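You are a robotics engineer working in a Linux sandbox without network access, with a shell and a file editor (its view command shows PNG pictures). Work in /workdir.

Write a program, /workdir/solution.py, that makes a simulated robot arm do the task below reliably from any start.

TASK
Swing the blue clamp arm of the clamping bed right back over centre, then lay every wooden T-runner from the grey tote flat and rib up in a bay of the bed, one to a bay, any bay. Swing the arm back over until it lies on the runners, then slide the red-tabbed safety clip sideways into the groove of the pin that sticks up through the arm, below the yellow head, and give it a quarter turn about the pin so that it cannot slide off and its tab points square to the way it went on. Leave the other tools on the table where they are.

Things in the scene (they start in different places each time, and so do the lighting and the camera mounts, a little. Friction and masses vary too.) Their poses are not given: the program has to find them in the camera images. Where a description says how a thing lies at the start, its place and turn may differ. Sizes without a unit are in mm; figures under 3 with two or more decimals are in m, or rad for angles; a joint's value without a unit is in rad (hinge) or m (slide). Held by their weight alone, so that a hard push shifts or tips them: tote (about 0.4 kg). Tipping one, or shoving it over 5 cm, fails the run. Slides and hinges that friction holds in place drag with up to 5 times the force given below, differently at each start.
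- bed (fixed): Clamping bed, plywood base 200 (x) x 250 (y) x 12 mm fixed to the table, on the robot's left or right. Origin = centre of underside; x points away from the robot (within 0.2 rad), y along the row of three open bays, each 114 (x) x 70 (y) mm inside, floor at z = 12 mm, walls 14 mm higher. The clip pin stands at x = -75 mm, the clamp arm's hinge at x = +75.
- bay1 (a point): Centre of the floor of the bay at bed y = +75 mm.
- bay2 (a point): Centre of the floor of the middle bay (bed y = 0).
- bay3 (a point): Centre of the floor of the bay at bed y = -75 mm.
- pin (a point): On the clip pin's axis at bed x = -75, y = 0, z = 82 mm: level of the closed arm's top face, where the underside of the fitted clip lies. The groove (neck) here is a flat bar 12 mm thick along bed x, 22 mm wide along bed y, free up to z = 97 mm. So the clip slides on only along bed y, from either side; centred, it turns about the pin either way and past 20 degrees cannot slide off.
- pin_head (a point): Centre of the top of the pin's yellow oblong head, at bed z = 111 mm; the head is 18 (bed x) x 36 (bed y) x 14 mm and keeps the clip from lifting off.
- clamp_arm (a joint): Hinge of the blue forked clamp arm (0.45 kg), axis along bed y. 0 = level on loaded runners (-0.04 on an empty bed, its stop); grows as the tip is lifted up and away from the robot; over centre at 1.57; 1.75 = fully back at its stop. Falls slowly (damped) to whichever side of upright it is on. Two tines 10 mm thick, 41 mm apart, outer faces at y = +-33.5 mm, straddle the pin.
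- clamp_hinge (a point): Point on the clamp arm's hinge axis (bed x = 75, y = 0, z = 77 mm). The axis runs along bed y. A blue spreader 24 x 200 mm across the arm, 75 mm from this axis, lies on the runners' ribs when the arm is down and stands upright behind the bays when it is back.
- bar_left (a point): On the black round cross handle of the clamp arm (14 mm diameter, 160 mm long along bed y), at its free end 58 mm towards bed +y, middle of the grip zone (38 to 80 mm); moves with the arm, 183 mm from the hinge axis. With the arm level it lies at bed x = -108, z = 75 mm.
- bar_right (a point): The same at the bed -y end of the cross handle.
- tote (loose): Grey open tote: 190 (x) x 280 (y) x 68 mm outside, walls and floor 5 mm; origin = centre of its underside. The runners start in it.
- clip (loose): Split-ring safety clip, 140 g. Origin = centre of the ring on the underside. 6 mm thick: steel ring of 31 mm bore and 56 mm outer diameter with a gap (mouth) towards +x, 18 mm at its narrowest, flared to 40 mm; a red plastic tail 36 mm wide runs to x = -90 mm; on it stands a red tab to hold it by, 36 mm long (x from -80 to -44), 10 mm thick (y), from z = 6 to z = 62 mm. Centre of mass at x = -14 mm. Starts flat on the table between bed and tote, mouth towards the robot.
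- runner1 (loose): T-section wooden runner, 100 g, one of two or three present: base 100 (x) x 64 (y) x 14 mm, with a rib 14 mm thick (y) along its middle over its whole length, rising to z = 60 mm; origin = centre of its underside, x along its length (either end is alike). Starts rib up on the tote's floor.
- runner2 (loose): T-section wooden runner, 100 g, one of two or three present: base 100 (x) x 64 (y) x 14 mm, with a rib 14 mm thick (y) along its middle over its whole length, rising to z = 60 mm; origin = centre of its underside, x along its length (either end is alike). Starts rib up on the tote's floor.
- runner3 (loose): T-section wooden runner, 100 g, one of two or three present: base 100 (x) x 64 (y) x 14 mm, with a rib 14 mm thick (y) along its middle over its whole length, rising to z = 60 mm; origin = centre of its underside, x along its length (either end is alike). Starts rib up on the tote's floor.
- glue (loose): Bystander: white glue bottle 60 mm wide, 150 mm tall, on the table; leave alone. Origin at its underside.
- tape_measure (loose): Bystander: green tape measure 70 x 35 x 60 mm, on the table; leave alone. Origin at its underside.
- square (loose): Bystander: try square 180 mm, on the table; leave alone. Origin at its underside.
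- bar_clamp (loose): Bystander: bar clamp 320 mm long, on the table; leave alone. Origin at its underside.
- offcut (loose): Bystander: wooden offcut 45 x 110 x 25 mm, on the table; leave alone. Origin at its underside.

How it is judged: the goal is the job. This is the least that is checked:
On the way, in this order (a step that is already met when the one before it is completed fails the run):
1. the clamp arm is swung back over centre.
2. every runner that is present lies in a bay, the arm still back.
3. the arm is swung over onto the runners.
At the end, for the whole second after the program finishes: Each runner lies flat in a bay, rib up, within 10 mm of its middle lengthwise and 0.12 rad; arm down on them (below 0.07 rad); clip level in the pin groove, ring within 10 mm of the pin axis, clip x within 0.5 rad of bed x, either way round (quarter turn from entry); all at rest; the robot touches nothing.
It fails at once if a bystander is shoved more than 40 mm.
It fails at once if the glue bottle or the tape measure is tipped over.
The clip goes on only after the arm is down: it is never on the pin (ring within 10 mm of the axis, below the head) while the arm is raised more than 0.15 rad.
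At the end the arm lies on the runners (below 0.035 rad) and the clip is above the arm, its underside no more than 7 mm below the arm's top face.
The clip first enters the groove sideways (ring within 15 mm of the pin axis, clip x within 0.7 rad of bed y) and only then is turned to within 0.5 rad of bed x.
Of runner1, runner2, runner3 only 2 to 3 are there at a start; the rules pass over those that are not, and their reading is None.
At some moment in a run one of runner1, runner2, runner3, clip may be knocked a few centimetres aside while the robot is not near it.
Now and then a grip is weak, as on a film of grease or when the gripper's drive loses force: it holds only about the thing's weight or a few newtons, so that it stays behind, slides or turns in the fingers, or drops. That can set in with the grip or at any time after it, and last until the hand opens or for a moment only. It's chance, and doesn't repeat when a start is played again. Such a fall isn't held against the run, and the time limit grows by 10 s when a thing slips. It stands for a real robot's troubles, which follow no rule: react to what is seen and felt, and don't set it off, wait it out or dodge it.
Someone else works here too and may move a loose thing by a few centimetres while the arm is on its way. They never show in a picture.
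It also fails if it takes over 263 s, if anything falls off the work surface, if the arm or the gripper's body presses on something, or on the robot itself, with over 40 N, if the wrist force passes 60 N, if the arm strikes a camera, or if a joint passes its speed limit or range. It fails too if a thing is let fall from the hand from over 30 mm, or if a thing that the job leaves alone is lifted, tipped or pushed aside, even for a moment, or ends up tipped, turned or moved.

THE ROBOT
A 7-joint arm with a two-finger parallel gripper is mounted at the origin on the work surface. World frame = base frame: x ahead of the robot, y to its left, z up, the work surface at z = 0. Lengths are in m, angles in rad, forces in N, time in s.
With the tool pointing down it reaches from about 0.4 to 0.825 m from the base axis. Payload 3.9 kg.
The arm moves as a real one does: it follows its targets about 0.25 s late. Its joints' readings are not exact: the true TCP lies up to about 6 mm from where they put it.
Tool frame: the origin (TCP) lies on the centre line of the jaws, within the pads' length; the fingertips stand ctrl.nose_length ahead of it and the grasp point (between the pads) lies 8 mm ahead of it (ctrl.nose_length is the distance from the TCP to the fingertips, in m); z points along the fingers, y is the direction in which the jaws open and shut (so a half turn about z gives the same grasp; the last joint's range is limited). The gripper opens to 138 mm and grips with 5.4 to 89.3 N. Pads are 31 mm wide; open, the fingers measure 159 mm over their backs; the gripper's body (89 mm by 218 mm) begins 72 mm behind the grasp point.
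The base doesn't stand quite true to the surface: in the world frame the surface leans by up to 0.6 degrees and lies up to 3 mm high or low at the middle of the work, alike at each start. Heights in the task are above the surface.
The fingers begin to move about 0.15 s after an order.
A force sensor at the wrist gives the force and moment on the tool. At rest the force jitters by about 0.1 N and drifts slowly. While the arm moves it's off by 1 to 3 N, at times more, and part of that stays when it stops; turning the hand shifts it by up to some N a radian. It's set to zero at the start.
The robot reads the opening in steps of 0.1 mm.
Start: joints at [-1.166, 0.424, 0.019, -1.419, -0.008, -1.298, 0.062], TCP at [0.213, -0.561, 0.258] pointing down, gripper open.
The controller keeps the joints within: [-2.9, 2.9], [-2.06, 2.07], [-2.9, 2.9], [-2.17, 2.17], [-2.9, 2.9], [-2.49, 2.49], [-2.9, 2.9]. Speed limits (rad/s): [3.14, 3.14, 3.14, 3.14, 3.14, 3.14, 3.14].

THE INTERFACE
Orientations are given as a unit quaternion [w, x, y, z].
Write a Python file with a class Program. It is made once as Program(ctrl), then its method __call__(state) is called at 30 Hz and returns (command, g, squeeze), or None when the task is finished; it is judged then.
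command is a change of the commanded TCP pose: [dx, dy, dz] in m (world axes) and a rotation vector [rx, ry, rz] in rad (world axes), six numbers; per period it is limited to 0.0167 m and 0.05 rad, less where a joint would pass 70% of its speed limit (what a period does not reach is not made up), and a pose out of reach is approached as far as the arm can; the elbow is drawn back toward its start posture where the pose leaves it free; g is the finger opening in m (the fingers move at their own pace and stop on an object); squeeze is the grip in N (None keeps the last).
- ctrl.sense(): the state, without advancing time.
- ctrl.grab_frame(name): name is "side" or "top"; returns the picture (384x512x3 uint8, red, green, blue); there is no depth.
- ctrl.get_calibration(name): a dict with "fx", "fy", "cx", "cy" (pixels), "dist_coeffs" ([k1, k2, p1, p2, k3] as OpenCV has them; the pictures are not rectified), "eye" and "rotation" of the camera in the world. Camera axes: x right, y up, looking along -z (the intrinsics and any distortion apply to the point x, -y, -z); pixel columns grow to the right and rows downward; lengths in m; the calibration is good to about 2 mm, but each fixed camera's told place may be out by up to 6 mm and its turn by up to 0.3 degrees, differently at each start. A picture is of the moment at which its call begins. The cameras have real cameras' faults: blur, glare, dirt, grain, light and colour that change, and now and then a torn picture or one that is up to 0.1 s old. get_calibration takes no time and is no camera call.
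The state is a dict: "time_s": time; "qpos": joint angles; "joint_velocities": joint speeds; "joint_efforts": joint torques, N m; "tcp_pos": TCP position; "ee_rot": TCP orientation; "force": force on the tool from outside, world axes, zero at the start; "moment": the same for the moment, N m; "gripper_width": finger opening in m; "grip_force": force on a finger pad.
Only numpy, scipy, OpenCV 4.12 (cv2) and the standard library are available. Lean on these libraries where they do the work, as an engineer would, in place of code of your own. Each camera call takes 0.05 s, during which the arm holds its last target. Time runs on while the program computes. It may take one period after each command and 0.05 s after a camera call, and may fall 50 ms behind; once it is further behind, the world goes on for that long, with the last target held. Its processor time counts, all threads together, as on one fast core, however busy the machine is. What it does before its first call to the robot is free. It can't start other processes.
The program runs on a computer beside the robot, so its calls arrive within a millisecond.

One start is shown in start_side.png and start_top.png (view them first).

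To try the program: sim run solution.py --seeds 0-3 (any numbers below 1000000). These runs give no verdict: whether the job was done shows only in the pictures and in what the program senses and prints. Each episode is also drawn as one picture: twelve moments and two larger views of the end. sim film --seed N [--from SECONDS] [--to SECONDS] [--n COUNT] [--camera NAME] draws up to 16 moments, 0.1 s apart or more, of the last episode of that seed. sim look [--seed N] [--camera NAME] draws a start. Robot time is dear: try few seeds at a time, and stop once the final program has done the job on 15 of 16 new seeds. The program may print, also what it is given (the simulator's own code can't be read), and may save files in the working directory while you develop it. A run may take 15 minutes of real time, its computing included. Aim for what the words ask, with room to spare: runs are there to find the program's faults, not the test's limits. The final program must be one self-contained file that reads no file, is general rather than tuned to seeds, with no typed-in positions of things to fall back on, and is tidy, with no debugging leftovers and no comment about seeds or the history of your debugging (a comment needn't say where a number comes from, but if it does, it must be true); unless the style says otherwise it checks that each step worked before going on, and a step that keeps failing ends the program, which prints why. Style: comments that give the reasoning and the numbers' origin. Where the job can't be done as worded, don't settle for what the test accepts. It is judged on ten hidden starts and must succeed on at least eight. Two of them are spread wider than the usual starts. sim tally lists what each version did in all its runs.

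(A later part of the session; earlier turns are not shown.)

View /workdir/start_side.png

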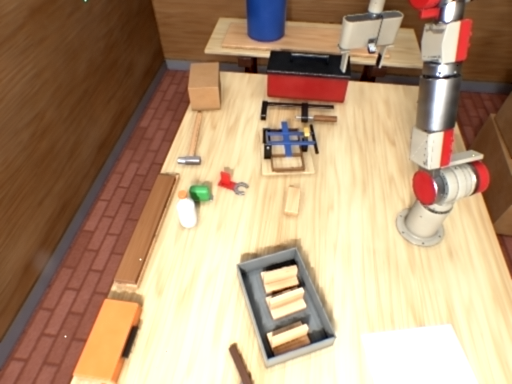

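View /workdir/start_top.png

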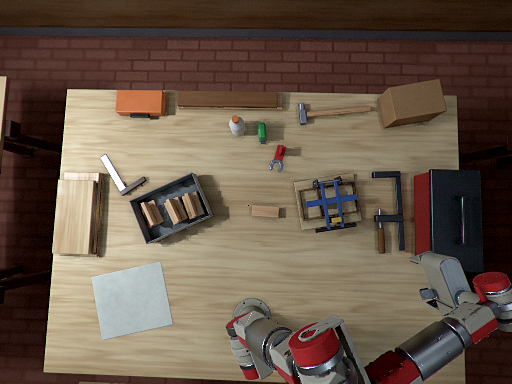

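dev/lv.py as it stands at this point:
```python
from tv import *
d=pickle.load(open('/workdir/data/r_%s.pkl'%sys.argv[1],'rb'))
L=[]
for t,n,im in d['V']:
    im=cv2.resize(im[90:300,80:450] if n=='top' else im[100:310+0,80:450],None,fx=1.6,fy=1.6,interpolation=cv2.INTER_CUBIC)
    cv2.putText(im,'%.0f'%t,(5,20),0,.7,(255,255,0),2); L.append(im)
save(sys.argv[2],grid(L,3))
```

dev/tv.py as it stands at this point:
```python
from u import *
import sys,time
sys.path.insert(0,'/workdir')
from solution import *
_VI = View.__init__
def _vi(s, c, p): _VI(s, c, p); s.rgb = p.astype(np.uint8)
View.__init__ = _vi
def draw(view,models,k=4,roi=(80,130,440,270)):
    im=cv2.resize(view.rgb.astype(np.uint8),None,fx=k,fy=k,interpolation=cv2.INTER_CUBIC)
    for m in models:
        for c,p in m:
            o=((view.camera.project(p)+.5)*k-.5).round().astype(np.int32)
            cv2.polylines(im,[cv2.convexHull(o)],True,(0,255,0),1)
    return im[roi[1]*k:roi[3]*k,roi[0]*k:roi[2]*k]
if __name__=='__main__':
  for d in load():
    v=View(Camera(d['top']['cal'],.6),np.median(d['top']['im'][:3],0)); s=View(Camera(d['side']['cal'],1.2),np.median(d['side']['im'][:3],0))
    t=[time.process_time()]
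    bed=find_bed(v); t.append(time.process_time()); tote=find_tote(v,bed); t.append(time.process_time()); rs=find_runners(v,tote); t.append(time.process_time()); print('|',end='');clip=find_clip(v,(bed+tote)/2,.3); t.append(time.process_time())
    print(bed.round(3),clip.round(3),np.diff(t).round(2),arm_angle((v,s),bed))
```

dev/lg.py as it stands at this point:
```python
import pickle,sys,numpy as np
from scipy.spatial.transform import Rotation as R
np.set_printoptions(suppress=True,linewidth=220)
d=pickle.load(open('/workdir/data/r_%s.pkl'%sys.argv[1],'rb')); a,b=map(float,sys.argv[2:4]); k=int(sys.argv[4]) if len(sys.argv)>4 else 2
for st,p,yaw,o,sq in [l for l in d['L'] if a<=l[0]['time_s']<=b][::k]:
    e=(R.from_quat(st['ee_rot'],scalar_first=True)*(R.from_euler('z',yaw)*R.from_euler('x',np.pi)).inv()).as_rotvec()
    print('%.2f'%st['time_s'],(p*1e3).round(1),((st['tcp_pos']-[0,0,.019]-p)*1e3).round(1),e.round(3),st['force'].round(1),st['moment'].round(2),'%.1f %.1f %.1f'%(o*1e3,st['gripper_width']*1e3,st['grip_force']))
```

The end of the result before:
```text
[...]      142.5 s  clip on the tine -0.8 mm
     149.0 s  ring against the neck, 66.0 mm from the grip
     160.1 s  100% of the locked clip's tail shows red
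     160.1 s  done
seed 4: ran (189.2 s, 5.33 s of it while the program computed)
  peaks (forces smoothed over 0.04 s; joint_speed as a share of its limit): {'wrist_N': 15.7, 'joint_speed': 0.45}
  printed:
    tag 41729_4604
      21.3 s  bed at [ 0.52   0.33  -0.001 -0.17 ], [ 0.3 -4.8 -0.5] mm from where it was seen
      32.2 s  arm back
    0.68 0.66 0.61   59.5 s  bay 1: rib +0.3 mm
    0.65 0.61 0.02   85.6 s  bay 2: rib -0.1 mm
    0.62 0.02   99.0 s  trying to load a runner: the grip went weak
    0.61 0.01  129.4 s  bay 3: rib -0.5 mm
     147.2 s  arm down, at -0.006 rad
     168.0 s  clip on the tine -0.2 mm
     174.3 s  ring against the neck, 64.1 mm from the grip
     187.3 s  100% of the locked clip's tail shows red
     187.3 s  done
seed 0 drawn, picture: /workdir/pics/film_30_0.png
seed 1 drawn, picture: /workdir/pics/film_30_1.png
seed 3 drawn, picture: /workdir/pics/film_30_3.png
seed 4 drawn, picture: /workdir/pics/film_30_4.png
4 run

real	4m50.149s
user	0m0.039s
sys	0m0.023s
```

```bash
cd /workdir/dev; python3 lv.py 40066_1666 a.png; python3 lg.py 40066_1666 127 146 8
```

View /workdir/pics/film_30_1.png

```text
127.03 [632.8 -21.3  46. ] [1.2 0.1 7.9] [ 0.    -0.003 -0.   ] [0.8 1.2 1. ] [ 0.06 -0.07  0.  ] 34.5 34.5 0.0
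127.29 [632.8 -21.3  39.3] [0.3 0.1 6.9] [ 0.    -0.001 -0.   ] [0.9 1.8 0.6] [ 0.04 -0.06  0.01] 34.5 34.5 0.0
127.56 [632.8 -21.3  32.7] [0.1 0.1 6.8] [ 0. -0. -0.] [1.  1.6 0.6] [ 0.04 -0.07  0.02] 34.5 34.5 0.0
127.83 [632.8 -21.3  30.5] [-0.   0.1  2.5] [ 0.  0. -0.] [ 1.4  1.5 -0. ] [ 0.05 -0.06  0.02] 34.5 34.5 0.0
128.09 [632.8 -21.3  30.5] [0.1 0.  0.4] [ 0. -0. -0.] [1.  1.3 0.1] [ 0.05 -0.08  0.02] 23.8 34.5 0.0
128.36 [632.8 -21.3  30.5] [-0.1  0.   0. ] [ 0.  0. -0.] [0.9 1.4 0.3] [ 0.05 -0.06  0.01] 2.5 19.7 0.0
128.62 [632.8 -21.3  30.5] [-0.2  0.1 -0. ] [ 0.     0.    -0.001] [1.5 1.5 1.2] [ 0.11 -0.05 -0.01] 0.0 9.8 60.0
128.89 [632.8 -21.3  34.4] [-0.2  0.1 -3.9] [ 0.    -0.    -0.002] [1.3 1.7 2.3] [ 0.16 -0.03  0.02] 0.0 9.8 60.0
129.16 [632.8 -21.3  76.5] [ -5.    0.2 -45.3] [ 0.     0.014 -0.004] [-0.   1.8 -3.5] [ 0.08 -0.09  0.03] 0.0 9.8 60.0
129.43 [632.8 -21.3 131.7] [ -0.6  -0.1 -57. ] [-0.001  0.004 -0.002] [ 1.5  2.6 -2.2] [ 0.09 -0.09  0.01] 0.0 9.8 60.0
129.69 [629.6 -29.  153.6] [  2.8   7.  -28.9] [-0.002  0.003  0.037] [ 0.4  0.8 -1.5] [ 0.07 -0.15  0.01] 0.0 9.8 60.0
129.96 [615.9 -62.4 153.6] [12.6 32.9 -5.3] [0.001 0.001 0.157] [-0.   3.  -2.1] [ 0.15 -0.12  0.02] 0.0 9.8 60.0
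130.22 [ 593.6 -116.9  153.6] [25.4 52.5  2.5] [-0.001 -0.006  0.266] [ 1.4  2.1 -1.1] [ 0.11 -0.14  0.03] 0.0 9.8 60.0
130.49 [ 566.1 -184.1  153.6] [31.7 65.8  3. ] [-0.002 -0.006  0.337] [ 0.6  1.  -1. ] [ 0.05 -0.13  0.01] 0.0 9.8 60.0
130.76 [ 537.8 -253.3  153.6] [33.4 68.8  3.8] [-0.003 -0.006  0.356] [ 1.8  1.1 -0.2] [ 0.03 -0.11 -0.02] 0.0 9.8 60.0
131.03 [ 513.  -313.7  153.6] [27.1 61.7  5.3] [-0.003 -0.008  0.317] [-0.2  2.4 -0.5] [-0.04 -0.07  0.  ] 0.0 9.8 60.0
131.29 [ 495.8 -355.8  153.6] [17.6 45.6  5. ] [ 0.    -0.004  0.229] [ 0.8  1.3 -1.3] [-0.07 -0.06  0.  ] 0.0 9.8 60.0
131.56 [ 488.8 -372.9  153.6] [ 5.8 16.7  5.1] [-0.003 -0.008  0.098] [-0.6  0.4 -0.8] [-0.08 -0.03 -0.01] 0.0 9.8 60.0
131.82 [ 488.7 -373.1  153.6] [-2.6 -1.4  3.5] [-0.003 -0.005  0.006] [-0.7 -0.7 -1. ] [-0.12  0.01 -0.01] 0.0 9.8 60.0
132.09 [ 488.7 -373.1  153.6] [1.6 2.  0.3] [ 0.    -0.     0.004] [ 0.  -0.  -1.6] [-0.04 -0.04 -0.01] 0.0 9.8 60.0
132.36 [ 488.7 -373.1  153.6] [ 3.3  0.7 -1.7] [-0.001  0.002  0.004] [ 0.9 -0.6 -1.7] [-0.08 -0.06 -0.01] 0.0 9.8 60.0
132.62 [ 488.7 -373.1  153.6] [ 1.  -0.2 -0.6] [-0.     0.001  0.   ] [ 0.5  0.  -1.3] [-0.05 -0.05 -0.  ] 0.0 9.8 60.0
132.89 [ 488.7 -373.1  151.1] [ 0.2 -0.1  2.5] [-0. -0. -0.] [ 0.6  0.2 -1.2] [-0.04 -0.06 -0.01] 0.0 9.8 60.0
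133.16 [ 488.7 -373.1  144.4] [ 0.  -0.   6.2] [-0. -0. -0.] [ 0.4  0.5 -1.5] [-0.05 -0.05 -0.01] 0.0 9.8 60.0
133.43 [ 488.7 -373.1  137.7] [ 0.1 -0.   7.7] [-0.001 -0.001 -0.   ] [ 0.3  0.7 -1.2] [-0.04 -0.05  0.  ] 0.0 9.8 60.0
133.69 [ 488.7 -373.1  131.1] [ 0.3 -0.1  9.3] [-0.002 -0.004 -0.   ] [ 0.2  0.2 -1. ] [-0.04 -0.05  0.  ] 0.0 9.8 60.0
133.96 [ 488.7 -373.1  124.4] [ 0.2 -0.1  8.6] [-0.001 -0.003 -0.   ] [ 0.4 -0.  -1. ] [-0.05 -0.05  0.  ] 0.0 9.8 60.0
134.22 [ 488.7 -373.1  122.6] [0.  0.1 2.5] [-0. -0. -0.] [ 0.2  0.1 -1.4] [-0.05 -0.06  0.  ] 0.0 9.8 60.0
134.49 [ 488.7 -373.1  122.6] [-0.  0.  0.] [ 0.  0. -0.] [ 0.7  0.3 -1.1] [-0.06 -0.06  0.  ] 0.0 9.8 60.0
134.76 [ 488.7 -373.1  119.9] [-0.1  0.1  1.1] [ 0.001  0.002 -0.   ] [ 0.5  0.3 -1.5] [-0.06 -0.07 -0.01] 0.0 9.8 60.0
135.03 [ 488.7 -373.1  120.3] [-0.2 -0.1 -0.3] [ 0.001  0.002 -0.002] [ 0.8 -0.4  4.2] [ 0.21 -0.08 -0.01] 0.0 9.8 60.0
135.29 [ 488.7 -373.1  120.3] [-0.2 -0.2 -0.7] [ 0.002  0.003 -0.002] [ 1.1 -1.2  8.5] [ 0.43 -0.15 -0.03] 0.0 9.8 60.0
135.56 [ 488.7 -373.1  120.3] [-0.2 -0.2 -0.8] [ 0.002  0.003 -0.002] [ 1.3 -1.1  8.7] [ 0.44 -0.16 -0.04] 0.0 9.8 60.0
135.82 [ 488.7 -373.1  137.4] [ -0.1  -0.1 -17.6] [ 0.002  0.003 -0.002] [ 1.2 -0.7  5.4] [ 0.32 -0.13 -0.03] 0.0 9.8 60.0
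136.09 [ 490.1 -369.7  153.6] [ -6.7   0.3 -20.8] [ 0.01   0.015 -0.018] [-1.8 -0.  -1.3] [0.05 0.06 0.02] 0.0 9.8 60.0
136.36 [ 501.1 -342.8  153.6] [-11.1 -25.4  -3. ] [ 0.     0.001 -0.127] [-0.7  0.2 -1.2] [-0.05 -0.02 -0.01] 0.0 9.8 60.0
136.62 [ 521.3 -293.3  153.6] [-21.2 -53.2   2.3] [-0.001 -0.001 -0.245] [ 0.   0.1 -0.9] [ 0.   -0.05 -0.01] 0.0 9.8 60.0
136.89 [ 547.7 -228.8  153.6] [-25.1 -68.    2.6] [-0.001 -0.003 -0.325] [ 2.  -0.4 -0.6] [-0.08 -0.09 -0.01] 0.0 9.8 60.0
137.16 [ 576.1 -159.4  153.6] [-26.6 -74.9   2.7] [-0.    -0.005 -0.359] [ 0.2  1.7 -1.7] [-0.03 -0.11 -0.  ] 0.0 9.8 60.0
137.43 [602.1 -95.8 153.6] [-22.5 -68.1   3.1] [-0.    -0.01  -0.332] [1.3 1.1 0.7] [-0.02 -0.22  0.  ] 0.0 9.8 60.0
137.69 [621.6 -48.1 153.6] [-20.8 -49.5   4.5] [-0.002 -0.007 -0.254] [ 0.3 -2.3 -1.5] [ 0.02 -0.12  0.02] 0.0 9.8 60.0
137.96 [631.6 -23.5 153.4] [-11.6 -26.3   5. ] [-0.001 -0.008 -0.14 ] [ 0.3 -0.2 -3.3] [ 0.12 -0.13  0.01] 0.0 9.8 60.0
138.22 [632.6 -21.2 125.9] [-2.8 -3.3 29.1] [-0.    -0.006 -0.026] [ 0.3  3.5 -1.2] [ 0.08 -0.13  0.03] 0.0 9.8 60.0
138.49 [632.6 -21.2  89.4] [ 3.5 -1.2 37.9] [-0.001 -0.008 -0.004] [ 0.1  0.7 -1.2] [ 0.08 -0.09  0.02] 0.0 9.8 60.0
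138.76 [632.6 -21.2  85.5] [-0.  -5.3  8.6] [-0.005  0.001 -0.006] [-0.3  0.8 -2.6] [ 0.04 -0.08  0.02] 0.0 9.8 60.0
139.03 [632.6 -21.2  85.5] [ 0.3 -0.4  1.3] [-0.001 -0.001 -0.   ] [ 1.1  1.3 -1.2] [ 0.05 -0.15  0.01] 0.0 9.8 60.0
139.29 [632.6 -21.2  85.5] [-0.6  5.9 -0.7] [0.005 0.002 0.007] [ 1.3  2.6 -1.4] [ 0.17 -0.19 -0.01] 0.0 9.8 60.0
139.56 [632.6 -21.2  85.5] [-3.3  0.6 -2. ] [0.001 0.006 0.001] [ 0.5  1.5 -1.3] [ 0.09 -0.1   0.02] 0.0 9.8 60.0
139.82 [632.6 -21.2  85.5] [-0.6  0.4 -0.5] [0.    0.001 0.   ] [ 1.1  1.9 -1.3] [ 0.07 -0.13  0.01] 0.0 9.8 60.0
140.09 [632.6 -21.2  82.2] [-0.1  0.2  3.2] [ 0.  0. -0.] [ 0.7  1.6 -1. ] [ 0.08 -0.13  0.02] 0.0 9.8 60.0
140.36 [632.6 -21.2  75.5] [0.5 0.1 6.6] [ 0.    -0.001 -0.   ] [ 1.4  1.3 -0.9] [ 0.08 -0.12  0.01] 0.0 9.8 60.0
140.62 [632.6 -21.2  68.9] [2.3 0.1 8. ] [ 0.    -0.004 -0.   ] [ 0.7  1.3 -1.1] [ 0.08 -0.12  0.03] 0.0 9.8 60.0
140.89 [632.6 -21.2  62.2] [1.9 0.1 7.9] [ 0.    -0.003 -0.   ] [ 0.3  1.7 -1.4] [ 0.09 -0.1   0.01] 0.0 9.8 60.0
141.16 [632.6 -21.2  55.5] [0.5 0.1 7. ] [ 0.    -0.001 -0.   ] [ 0.5  1.2 -0.7] [ 0.08 -0.14  0.02] 0.0 9.8 60.0
141.43 [632.6 -21.2  48.9] [0.2 0.1 6.8] [ 0. -0. -0.] [ 0.8  1.5 -0.5] [ 0.08 -0.14  0.02] 0.0 9.8 60.0
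141.69 [632.6 -21.2  42.2] [0.1 0.1 6.8] [ 0. -0. -0.] [ 1.7  1.8 -1.1] [ 0.07 -0.14  0.02] 0.0 9.8 60.0
141.96 [632.6 -21.2  35.5] [0.1 0.1 6.8] [ 0. -0. -0.] [ 0.8  1.5 -0.9] [ 0.07 -0.14  0.02] 0.0 9.8 60.0
142.22 [632.6 -21.2  40.9] [ 0.2  0.1 -0.4] [-0.001 -0.    -0.   ] [2.9 2.1 8.2] [ 0.09  0.15 -0.  ] 0.0 9.8 60.0
142.49 [632.6 -21.2  40.9] [-0.8  0.1 -1.3] [ 0.     0.001 -0.   ] [ 0.6  1.2 -0.8] [ 0.07 -0.11  0.01] 0.0 9.9 5.4
142.76 [632.6 -21.2  39. ] [-1.7  0.   0.6] [ 0.     0.003 -0.   ] [ 1.   1.4 -1.1] [ 0.08 -0.15  0.01] 0.0 9.9 5.4
143.03 [632.6 -21.2  35.3] [-2.3 -0.   3.1] [-0.     0.005 -0.   ] [1.1 1.6 0.8] [ 0.11 -0.01 -0.01] 0.0 9.9 5.4
143.29 [632.6 -21.2  31.5] [-0.9  0.2  3.5] [ 0.     0.002 -0.   ] [0.9 1.8 1. ] [ 0.14 -0.03 -0.01] 0.0 9.9 5.4
143.56 [632.6 -21.2  30.5] [0.3 0.1 1.5] [ 0. -0. -0.] [1.5 2.2 1.5] [ 0.17 -0.04 -0.  ] 0.0 9.9 5.4
143.82 [632.6 -21.2  31.9] [ 0.3 -0.1 -0. ] [-0.    -0.001 -0.   ] [1.2 2.1 6.1] [ 0.25 -0.05  0.01] 0.0 10.1 5.4
144.09 [632.9 -21.3  31.9] [-0.   0.1  0. ] [ 0.    -0.001 -0.   ] [1.  1.9 3.1] [ 0.18 -0.01 -0.  ] 30.1 10.1 5.4
144.36 [632.9 -21.3  38.7] [-0.8 -0.1 -7.7] [ 0.     0.001 -0.   ] [ 0.4  2.  -0.4] [ 0.05 -0.05  0.01] 30.1 29.8 0.0
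144.62 [632.9 -21.3  86.7] [ -1.5   0.2 -49.3] [ 0.     0.008 -0.   ] [ 0.1  1.3 -1. ] [ 0.06 -0.05  0.01] 30.1 30.1 0.0
144.89 [632.9 -21.3 153. ] [  0.4  -0.2 -66.5] [-0.001  0.003 -0.   ] [ 2.1  1.7 -0.2] [ 0.05 -0.06  0.03] 30.1 30.1 0.0
145.16 [632.9 -21.3 196.1] [  1.   -1.  -47.8] [-0.002  0.001 -0.002] [1.  3.1 1.6] [ 0.06 -0.08  0.02] 30.1 30.1 0.0
145.43 [628.2 -30.9 200. ] [  5.2   8.4 -11.2] [-0.003  0.     0.007] [1.1 1.2 1.6] [ 0.06 -0.09  0.02] 30.1 30.1 0.0
145.69 [603.4 -81.6 200. ] [26.8 49.2  1. ] [ 0.002 -0.008  0.046] [3.9 1.7 0.6] [ 0.15 -0.33  0.01] 30.1 30.1 0.0
145.96 [ 566.6 -156.6  200. ] [37.2 71.7  1. ] [ 0.    -0.002  0.066] [3.8 1.3 0.4] [ 0.08 -0.08  0.01] 30.1 30.1 0.0
```

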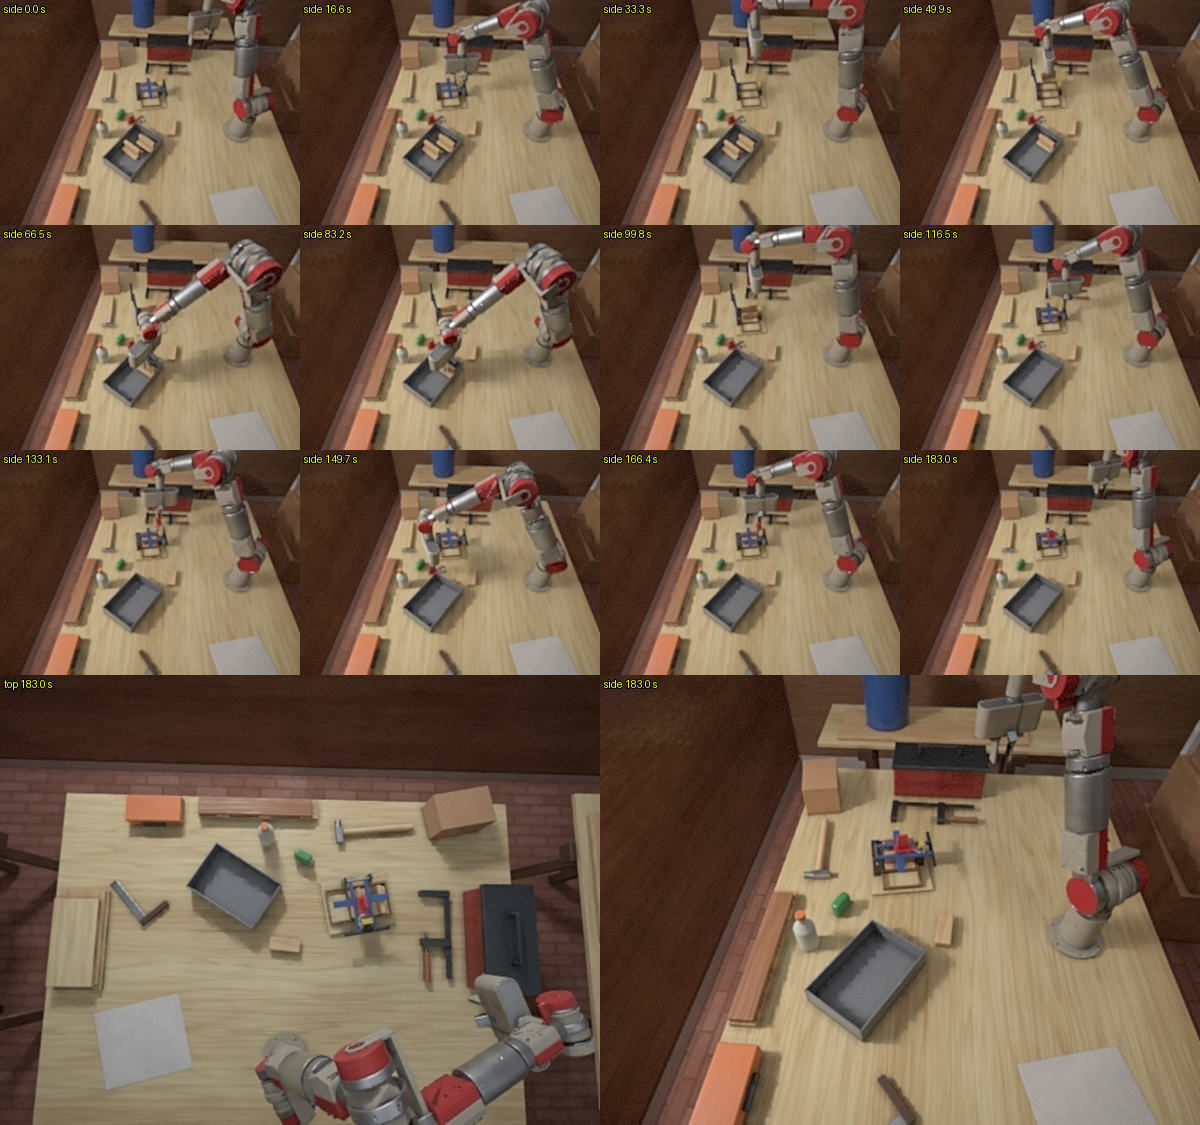

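```bash
cd /workdir/dev; python3 lg.py 40066_1666 128.6 135 1 | awk '{print $NF}' | sort -n | head -3
cat > inj.py <<'E'

_Q = Program
class Program(_Q):
    """fault injection"""
    def __init__(s, c):
        super().__init__(c)
        s.rng = np.random.default_rng(int(s.tag.split('_')[0])+SALT); s.grips = 0; s.was = False; s.until = -1; s.due = None; s.picks=0
        s.plan = PLAN(s.rng); print(s.plan)
    def pick(s, part, pose, turn_back):
        k = ('R' if part is RUNNER else 'C') + 'off'
        if k in s.plan and s.lost is None:
            pose = pose.copy(); pose[:3] = to_world(pose, [s.plan.pop(k), 0, 0]); s.note('INJECT ' + k)
        return (yield from super().pick(part, pose, turn_back))
    def __call__(s, st):
        r = super().__call__(st); t = st['time_s']
        if r is None: return r
        h = s.hand
        if h.holding and not s.was:
            k = 'H%d' % bool(s.loaded) if not s.hang else 'C' if not s.raised else 'R%d' % len(s.loaded)
            if k in s.plan: s.due = t + s.plan.pop(k); s.k = k
        s.was = h.holding
        if s.due and t > s.due:
            s.due = None; s.until = t + (1.0 if s.k[0] == 'H' else .4); s.note('INJECT ' + s.k + str(h.tip.round(3))); s.w = h.width + (.03 if s.k[0] == 'H' else .004)
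        if t < s.until: return r[0], s.w, r[2]
        return r
E
mkinj(){ (cat ../solution.py dbg.py; echo "SALT=$2"; echo "PLAN=lambda r: $3"; cat inj.py) > $1; }
mkinj i1.py 0 "{'R1':r.uniform(1.3,4.2),'H0':r.uniform(.8,4)}"
mkinj i2.py 0 "{'Roff':r.choice([-.025,.022]),'C':r.uniform(1.5,5)}"
cd ..; sim run dev/i1.py --seeds 30-31 > dev/o1 & sim run dev/i2.py --seeds 32-33 > dev/o2; wait; cat dev/o1 dev/o2
```

```text
21.2
60.0
60.0
seed 30: ran (191.0 s, 7.28 s of it while the program computed)
  peaks (forces smoothed over 0.04 s; joint_speed as a share of its limit): {'wrist_N': 15.92, 'joint_speed': 0.4}
  printed:
    tag 41737_3754
    {'R1': 2.0066417061903223, 'H0': 3.013090393027161}
      19.9 s  bed at [ 0.521  0.163 -0.002  0.042], [ 2.3  1.  -1.7] mm from where it was seen
      27.6 s  INJECT H0[0.487 0.223 0.207]
      29.9 s  trying to swing the arm back: the grip went weak, so the arm may not have followed
      36.1 s  arm back
    0.71 0.66 0.62   63.2 s  bay 1: rib +0.4 mm
    0.63 0.61 0.03   78.4 s  INJECT R1[ 0.518 -0.049  0.156]
      79.1 s  trying to load a runner: it slipped out of the fingers
    0.6 0.03   84.7 s  it seems to lie at [ 0.52  -0.009 -0.002  0.189 -0.    -0.004]
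     109.7 s  bay 2: rib -0.0 mm
    0.58 0.03  134.1 s  bay 3: rib -0.6 mm
     151.8 s  arm down, at -0.001 rad
     170.6 s  clip on the tine -0.0 mm
     176.6 s  ring against the neck, 64.0 mm from the grip
     189.1 s  100% of the locked clip's tail shows red
     189.1 s  done
seed 31: ran (223.05 s, 9.08 s of it while the program computed)
  peaks (forces smoothed over 0.04 s; joint_speed as a share of its limit): {'wrist_N': 42.97, 'joint_speed': 0.46}; upsets: ['clip knocked at 34.4 s', 'clip was moved 18 mm at 58.4 s']
  printed:
    tag 39279_4985
    {'R1': 2.5897865783747758, 'H0': 1.9380985622238058}
      18.8 s  bed at [ 0.54  -0.254 -0.005 -0.013], [-9.2 -2.8 -5.3] mm from where it was seen
      25.6 s  INJECT H0[ 0.446 -0.316  0.127]
      26.9 s  trying to swing the arm back: it slipped out of the fingers
      43.4 s  arm back
    0.5 0.49 0.47   68.9 s  bay 3: rib -0.9 mm
    0.49 0.46 0.07   83.5 s  INJECT R1[ 0.533 -0.15   0.155]
      84.2 s  trying to load a runner: it slipped out of the fingers
    0.43 0.07   87.9 s  it seems to lie at [ 5.440e-01 -2.790e-01  1.200e-02 -3.082e+00 -3.000e-03 -1.000e-03]
      99.0 s  trying to load a runner: it is not where it was seen
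    0.44 0.06  103.1 s  it seems to lie at [ 0.534 -0.266  0.012 -3.105 -0.058 -0.108]
     126.3 s  bay 2: rib -0.1 mm
    0.38 0.07  138.2 s  trying to load a runner: the grip went weak
    0.42 0.08  166.4 s  bay 1: rib +0.7 mm
     184.5 s  arm down, at -0.008 rad
     203.5 s  clip on the tine -0.7 mm
     209.9 s  ring against the neck, 64.8 mm from the grip
     221.1 s  100% of the locked clip's tail shows red
     221.1 s  done
seed 30 drawn, picture: /workdir/pics/film_32_30.png
seed 31 drawn, picture: /workdir/pics/film_32_31.png
2 run
seed 32: ran (247.54 s, 7.06 s of it while the program computed)
  peaks (forces smoothed over 0.04 s; joint_speed as a share of its limit): {'wrist_N': 17.3, 'joint_speed': 0.58}; upsets: ['clip knocked at 22.3 s']
  printed:
    tag 41514_3445
    {'Roff': np.float64(0.022), 'C': 3.003678427064864}
      19.8 s  bed at [ 0.471 -0.326 -0.006 -0.072], [-4.  -8.9 -5.9] mm from where it was seen
      31.7 s  arm back
    0.56 0.55 0.47   34.7 s  INJECT Roff
      48.0 s  trying to load a runner: the grip went weak
    0.55 0.53 0.46   83.7 s  bay 3: rib -1.1 mm
    0.55 0.45 0.09  109.0 s  the runner rests 14 mm high, at [-53.  18.] mm
     118.1 s  bay 2: rib -0.2 mm
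    0.43 0.11  144.6 s  bay 1: rib +0.6 mm
     163.9 s  arm down, at -0.007 rad
     179.7 s  INJECT C[ 0.384 -0.398  0.154]
     179.8 s  trying to fit the clip: the grip went weak
     180.3 s  putting it back: it slipped out of the fingers
     183.5 s  it seems to lie at [ 0.354 -0.359  0.012  1.23  -0.179 -0.204]
     226.2 s  clip on the tine -0.6 mm
     233.6 s  ring against the neck, 57.0 mm from the grip
     245.6 s  100% of the locked clip's tail shows red
     245.6 s  done
seed 33: ran (176.02 s, 5.84 s of it while the program computed)
  peaks (forces smoothed over 0.04 s; joint_speed as a share of its limit): {'wrist_N': 18.66, 'joint_speed': 0.47}; upsets: ['clip was moved 18 mm at 36.0 s', 'runner1 knocked at 55.1 s']
  printed:
    tag 41955_3364
    {'Roff': np.float64(-0.025), 'C': 2.804164861558651}
      18.8 s  bed at [ 0.523 -0.346 -0.006 -0.101], [-2.3 -0.6 -6.3] mm from where it was seen
      29.9 s  arm back
    0.71 0.67 0.04   33.3 s  INJECT Roff
      44.4 s  trying to load a runner: the grip went weak
    0.68 0.67 0.03   75.6 s  bay 3: rib -0.9 mm
    0.65 0.03  100.9 s  bay 2: rib -0.2 mm
    0.03  120.7 s  arm down, at -0.001 rad
     133.1 s  trying to fit the clip: the grip went weak
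     135.7 s  INJECT C[0.614 0.021 0.037]
     157.8 s  clip on the tine -0.8 mm
     164.0 s  ring against the neck, 66.6 mm from the grip
     174.0 s  100% of the locked clip's tail shows red
     174.0 s  done
seed 32 drawn, picture: /workdir/pics/film_34_32.png
seed 33 drawn, picture: /workdir/pics/film_34_33.png
2 run
```

```bash
cd /workdir/dev; python3 - <<'E'
import pickle,numpy as np
d=pickle.load(open('../data/r_39279_4985.pkl','rb'))
F=np.array([[l[0]['time_s'],np.linalg.norm(l[0]['force'])] for l in d['L']]); print(F[F[:,1]>22][::3].round(1).tolist())
E
python3 lg.py 39279_4985 88 99.5 10; cd ..; sim film --seed 31 --from 84 --to 118 --n 16 --camera side
```

```bash
cd /workdir/dev; cat > crop.py <<'E'
from tv import *
d=pickle.load(open('/workdir/data/r_%s.pkl'%sys.argv[1],'rb')); a,b=map(float,sys.argv[2:4]); L=[]
at=d['seen'][:3] if len(sys.argv)<5 else np.r_[float(sys.argv[4]),float(sys.argv[5]),0]
for t,n,im in d['V']:
  if a<=t<=b:
    u=Camera(d['cal'][n],1).project(at+[0,0,.04]).astype(int)
    im=cv2.resize(im[u[1]-50:u[1]+50,u[0]-55:u[0]+55],None,fx=4,fy=4,interpolation=cv2.INTER_CUBIC); cv2.putText(im,'%.0f'%t,(5,20),0,.7,(255,255,0),2); L.append(im)
save('a.png',grid(L,4))
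E
python3 crop.py 39279_4985 70 135
```

View /workdir/pics/a.png

```text
[[115.4, 24.4], [115.6, 32.9], [115.6, 35.1], [115.8, 42.5], [115.8, 41.1], [116.0, 41.5], [116.0, 40.8], [116.2, 40.7], [116.2, 39.7], [116.4, 31.8]]
90.67 [ 219.4 -554.3  234.7] [-1.7 -0.6  0.2] [-0.    -0.    -0.007] [ 0.3 -0.1 -0.2] [ 0.01 -0.06 -0.02] 0.0 0.5 0.0
91.01 [ 273.  -541.9  228.5] [-48.9 -12.2   5.1] [ 0.   -0.   -0.18] [0.3 0.1 0. ] [ 0.02 -0.03  0.  ] 0.0 0.5 0.0
91.34 [ 376.6 -517.7  216.6] [-86.  -16.9  10.4] [ 0.003  0.    -0.324] [-1.3  1.3 -1.9] [-0.01 -0.07 -0.  ] 0.0 0.5 0.0
91.67 [ 476.7 -494.4  205.2] [-82.4 -18.   10.8] [-0.001 -0.001 -0.312] [-0.6 -0.4 -2.2] [ 0.03 -0.06  0.02] 0.0 0.5 0.0
92.01 [ 522.5 -468.6  200. ] [-33.4 -20.1   5.7] [-0.005 -0.007 -0.139] [ 2.1 -0.2  0.2] [-0.04 -0.13  0.01] 0.0 0.5 0.0
92.34 [ 527.9 -390.8  200. ] [ -5.4 -63.7  -1.2] [-0.001 -0.001 -0.033] [-0.8 -1.1 -2. ] [ 0.02 -0.03  0.01] 0.0 0.5 0.0
92.67 [ 533.6 -306.6  200. ] [ -3.  -69.5  -1.7] [ 0.001  0.001 -0.024] [-0.3 -0.4  0.5] [ 0.09 -0.11  0.01] 0.0 0.5 0.0
93.01 [ 535.3 -281.6  180.7] [  1.7 -17.5  17.7] [0.002 0.002 0.001] [0.3 2.1 1. ] [ 0.13 -0.11  0.02] 0.0 0.5 0.0
93.34 [ 535.3 -281.6  121.7] [ 0.8 -2.4 49.7] [-0.005 -0.007  0.   ] [-0.  -1.  -0.3] [ 0.04 -0.09 -0.  ] 0.0 0.5 0.0
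93.67 [ 535.3 -281.6  106.7] [ 0.3 -0.9 15.6] [-0.003 -0.004 -0.001] [-0.6  0.2 -0.6] [ 0.03 -0.05  0.02] 0.0 0.5 0.0
94.01 [ 535.3 -281.6  106.7] [ 0.2 -0.2  1.7] [-0.001 -0.001 -0.001] [-0.1 -0.4 -0.1] [ 0.03 -0.05  0.  ] 0.0 0.5 0.0
94.34 [ 535.3 -281.6  105.3] [-0.3  0.2  1.3] [ 0.  0. -0.] [ 0.1 -0.1 -0.2] [ 0.04 -0.07 -0.  ] 0.0 0.5 0.0
94.67 [ 535.3 -281.6  100.7] [ 0.3 -0.1  3.7] [-0. -0. -0.] [ 0.   0.2 -0. ] [ 0.03 -0.05  0.  ] 0.0 0.5 0.0
95.01 [ 535.3 -281.6   96. ] [ 0.2 -0.1  3.8] [-0. -0. -0.] [ 0.2 -0.2  0.4] [ 0.03 -0.07  0.  ] 0.0 0.5 0.0
95.34 [ 535.3 -281.6   91.3] [ 0.1 -0.   3.8] [ 0. -0. -0.] [-0.   0.2 -0.1] [ 0.04 -0.06 -0.  ] 0.0 0.5 0.0
95.67 [ 535.3 -281.6   86.7] [ 0.1 -0.   3.8] [ 0. -0. -0.] [-0.  -0.2 -0.5] [ 0.04 -0.06  0.01] 0.0 0.5 0.0
96.01 [ 535.3 -281.6   82. ] [0.1 0.  3.8] [ 0. -0. -0.] [-0.   0.   0.3] [ 0.02 -0.05  0.01] 0.0 0.5 0.0
96.34 [ 535.3 -281.6   77.3] [ 0.1 -0.   3.8] [ 0. -0. -0.] [ 0.3 -0.4 -0.7] [ 0.05 -0.07  0.01] 0.0 0.5 0.0
96.67 [ 535.3 -281.6   72.7] [ 0.1 -0.   3.8] [ 0. -0. -0.] [ 0.1  0.3 -0. ] [ 0.04 -0.05  0.01] 0.0 0.5 0.0
97.01 [ 535.3 -281.6   68. ] [ 0.1 -0.   3.8] [ 0. -0. -0.] [-0.  -0.   0.3] [ 0.02 -0.06  0.01] 0.0 0.5 0.0
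97.34 [ 535.3 -281.6   63.3] [ 0.1 -0.   3.8] [ 0. -0. -0.] [ 0.  -0.  -0.1] [ 0.03 -0.04 -0.01] 0.0 0.5 0.0
97.67 [ 535.3 -281.6   58.7] [ 0.1 -0.   3.8] [ 0. -0. -0.] [ 0.   0.  -0.4] [ 0.03 -0.05  0.01] 0.0 0.5 0.0
98.01 [ 535.3 -281.6   54. ] [ 0.1 -0.   3.8] [ 0. -0. -0.] [ 0.1 -0.1  0.1] [ 0.05 -0.07  0.  ] 0.0 0.5 0.0
98.34 [ 535.3 -281.6   49.3] [ 0.1 -0.   3.8] [ 0. -0. -0.] [-0.3  0.3  0.4] [ 0.04 -0.05  0.  ] 0.0 0.5 0.0
98.67 [ 535.3 -281.6   44.7] [ 0.1 -0.   3.7] [ 0. -0. -0.] [-0.3  0.3 -0.4] [ 0.03 -0.06  0.01] 0.0 0.5 0.0
99.01 [ 535.3 -281.6   45.2] [0.1 0.  0. ] [ 0. -0. -0.] [-0.2 -0.1  0.1] [ 0.04 -0.07  0.01] 0.0 0.5 0.0
99.34 [ 535.3 -281.6   90.8] [ -2.3   1.2 -44.7] [ 0.003  0.006 -0.   ] [ 1.2 -0.7 -1.5] [ 0.02 -0.12 -0.01] 0.0 0.5 0.0
picture: /workdir/pics/part_1_31.png
```

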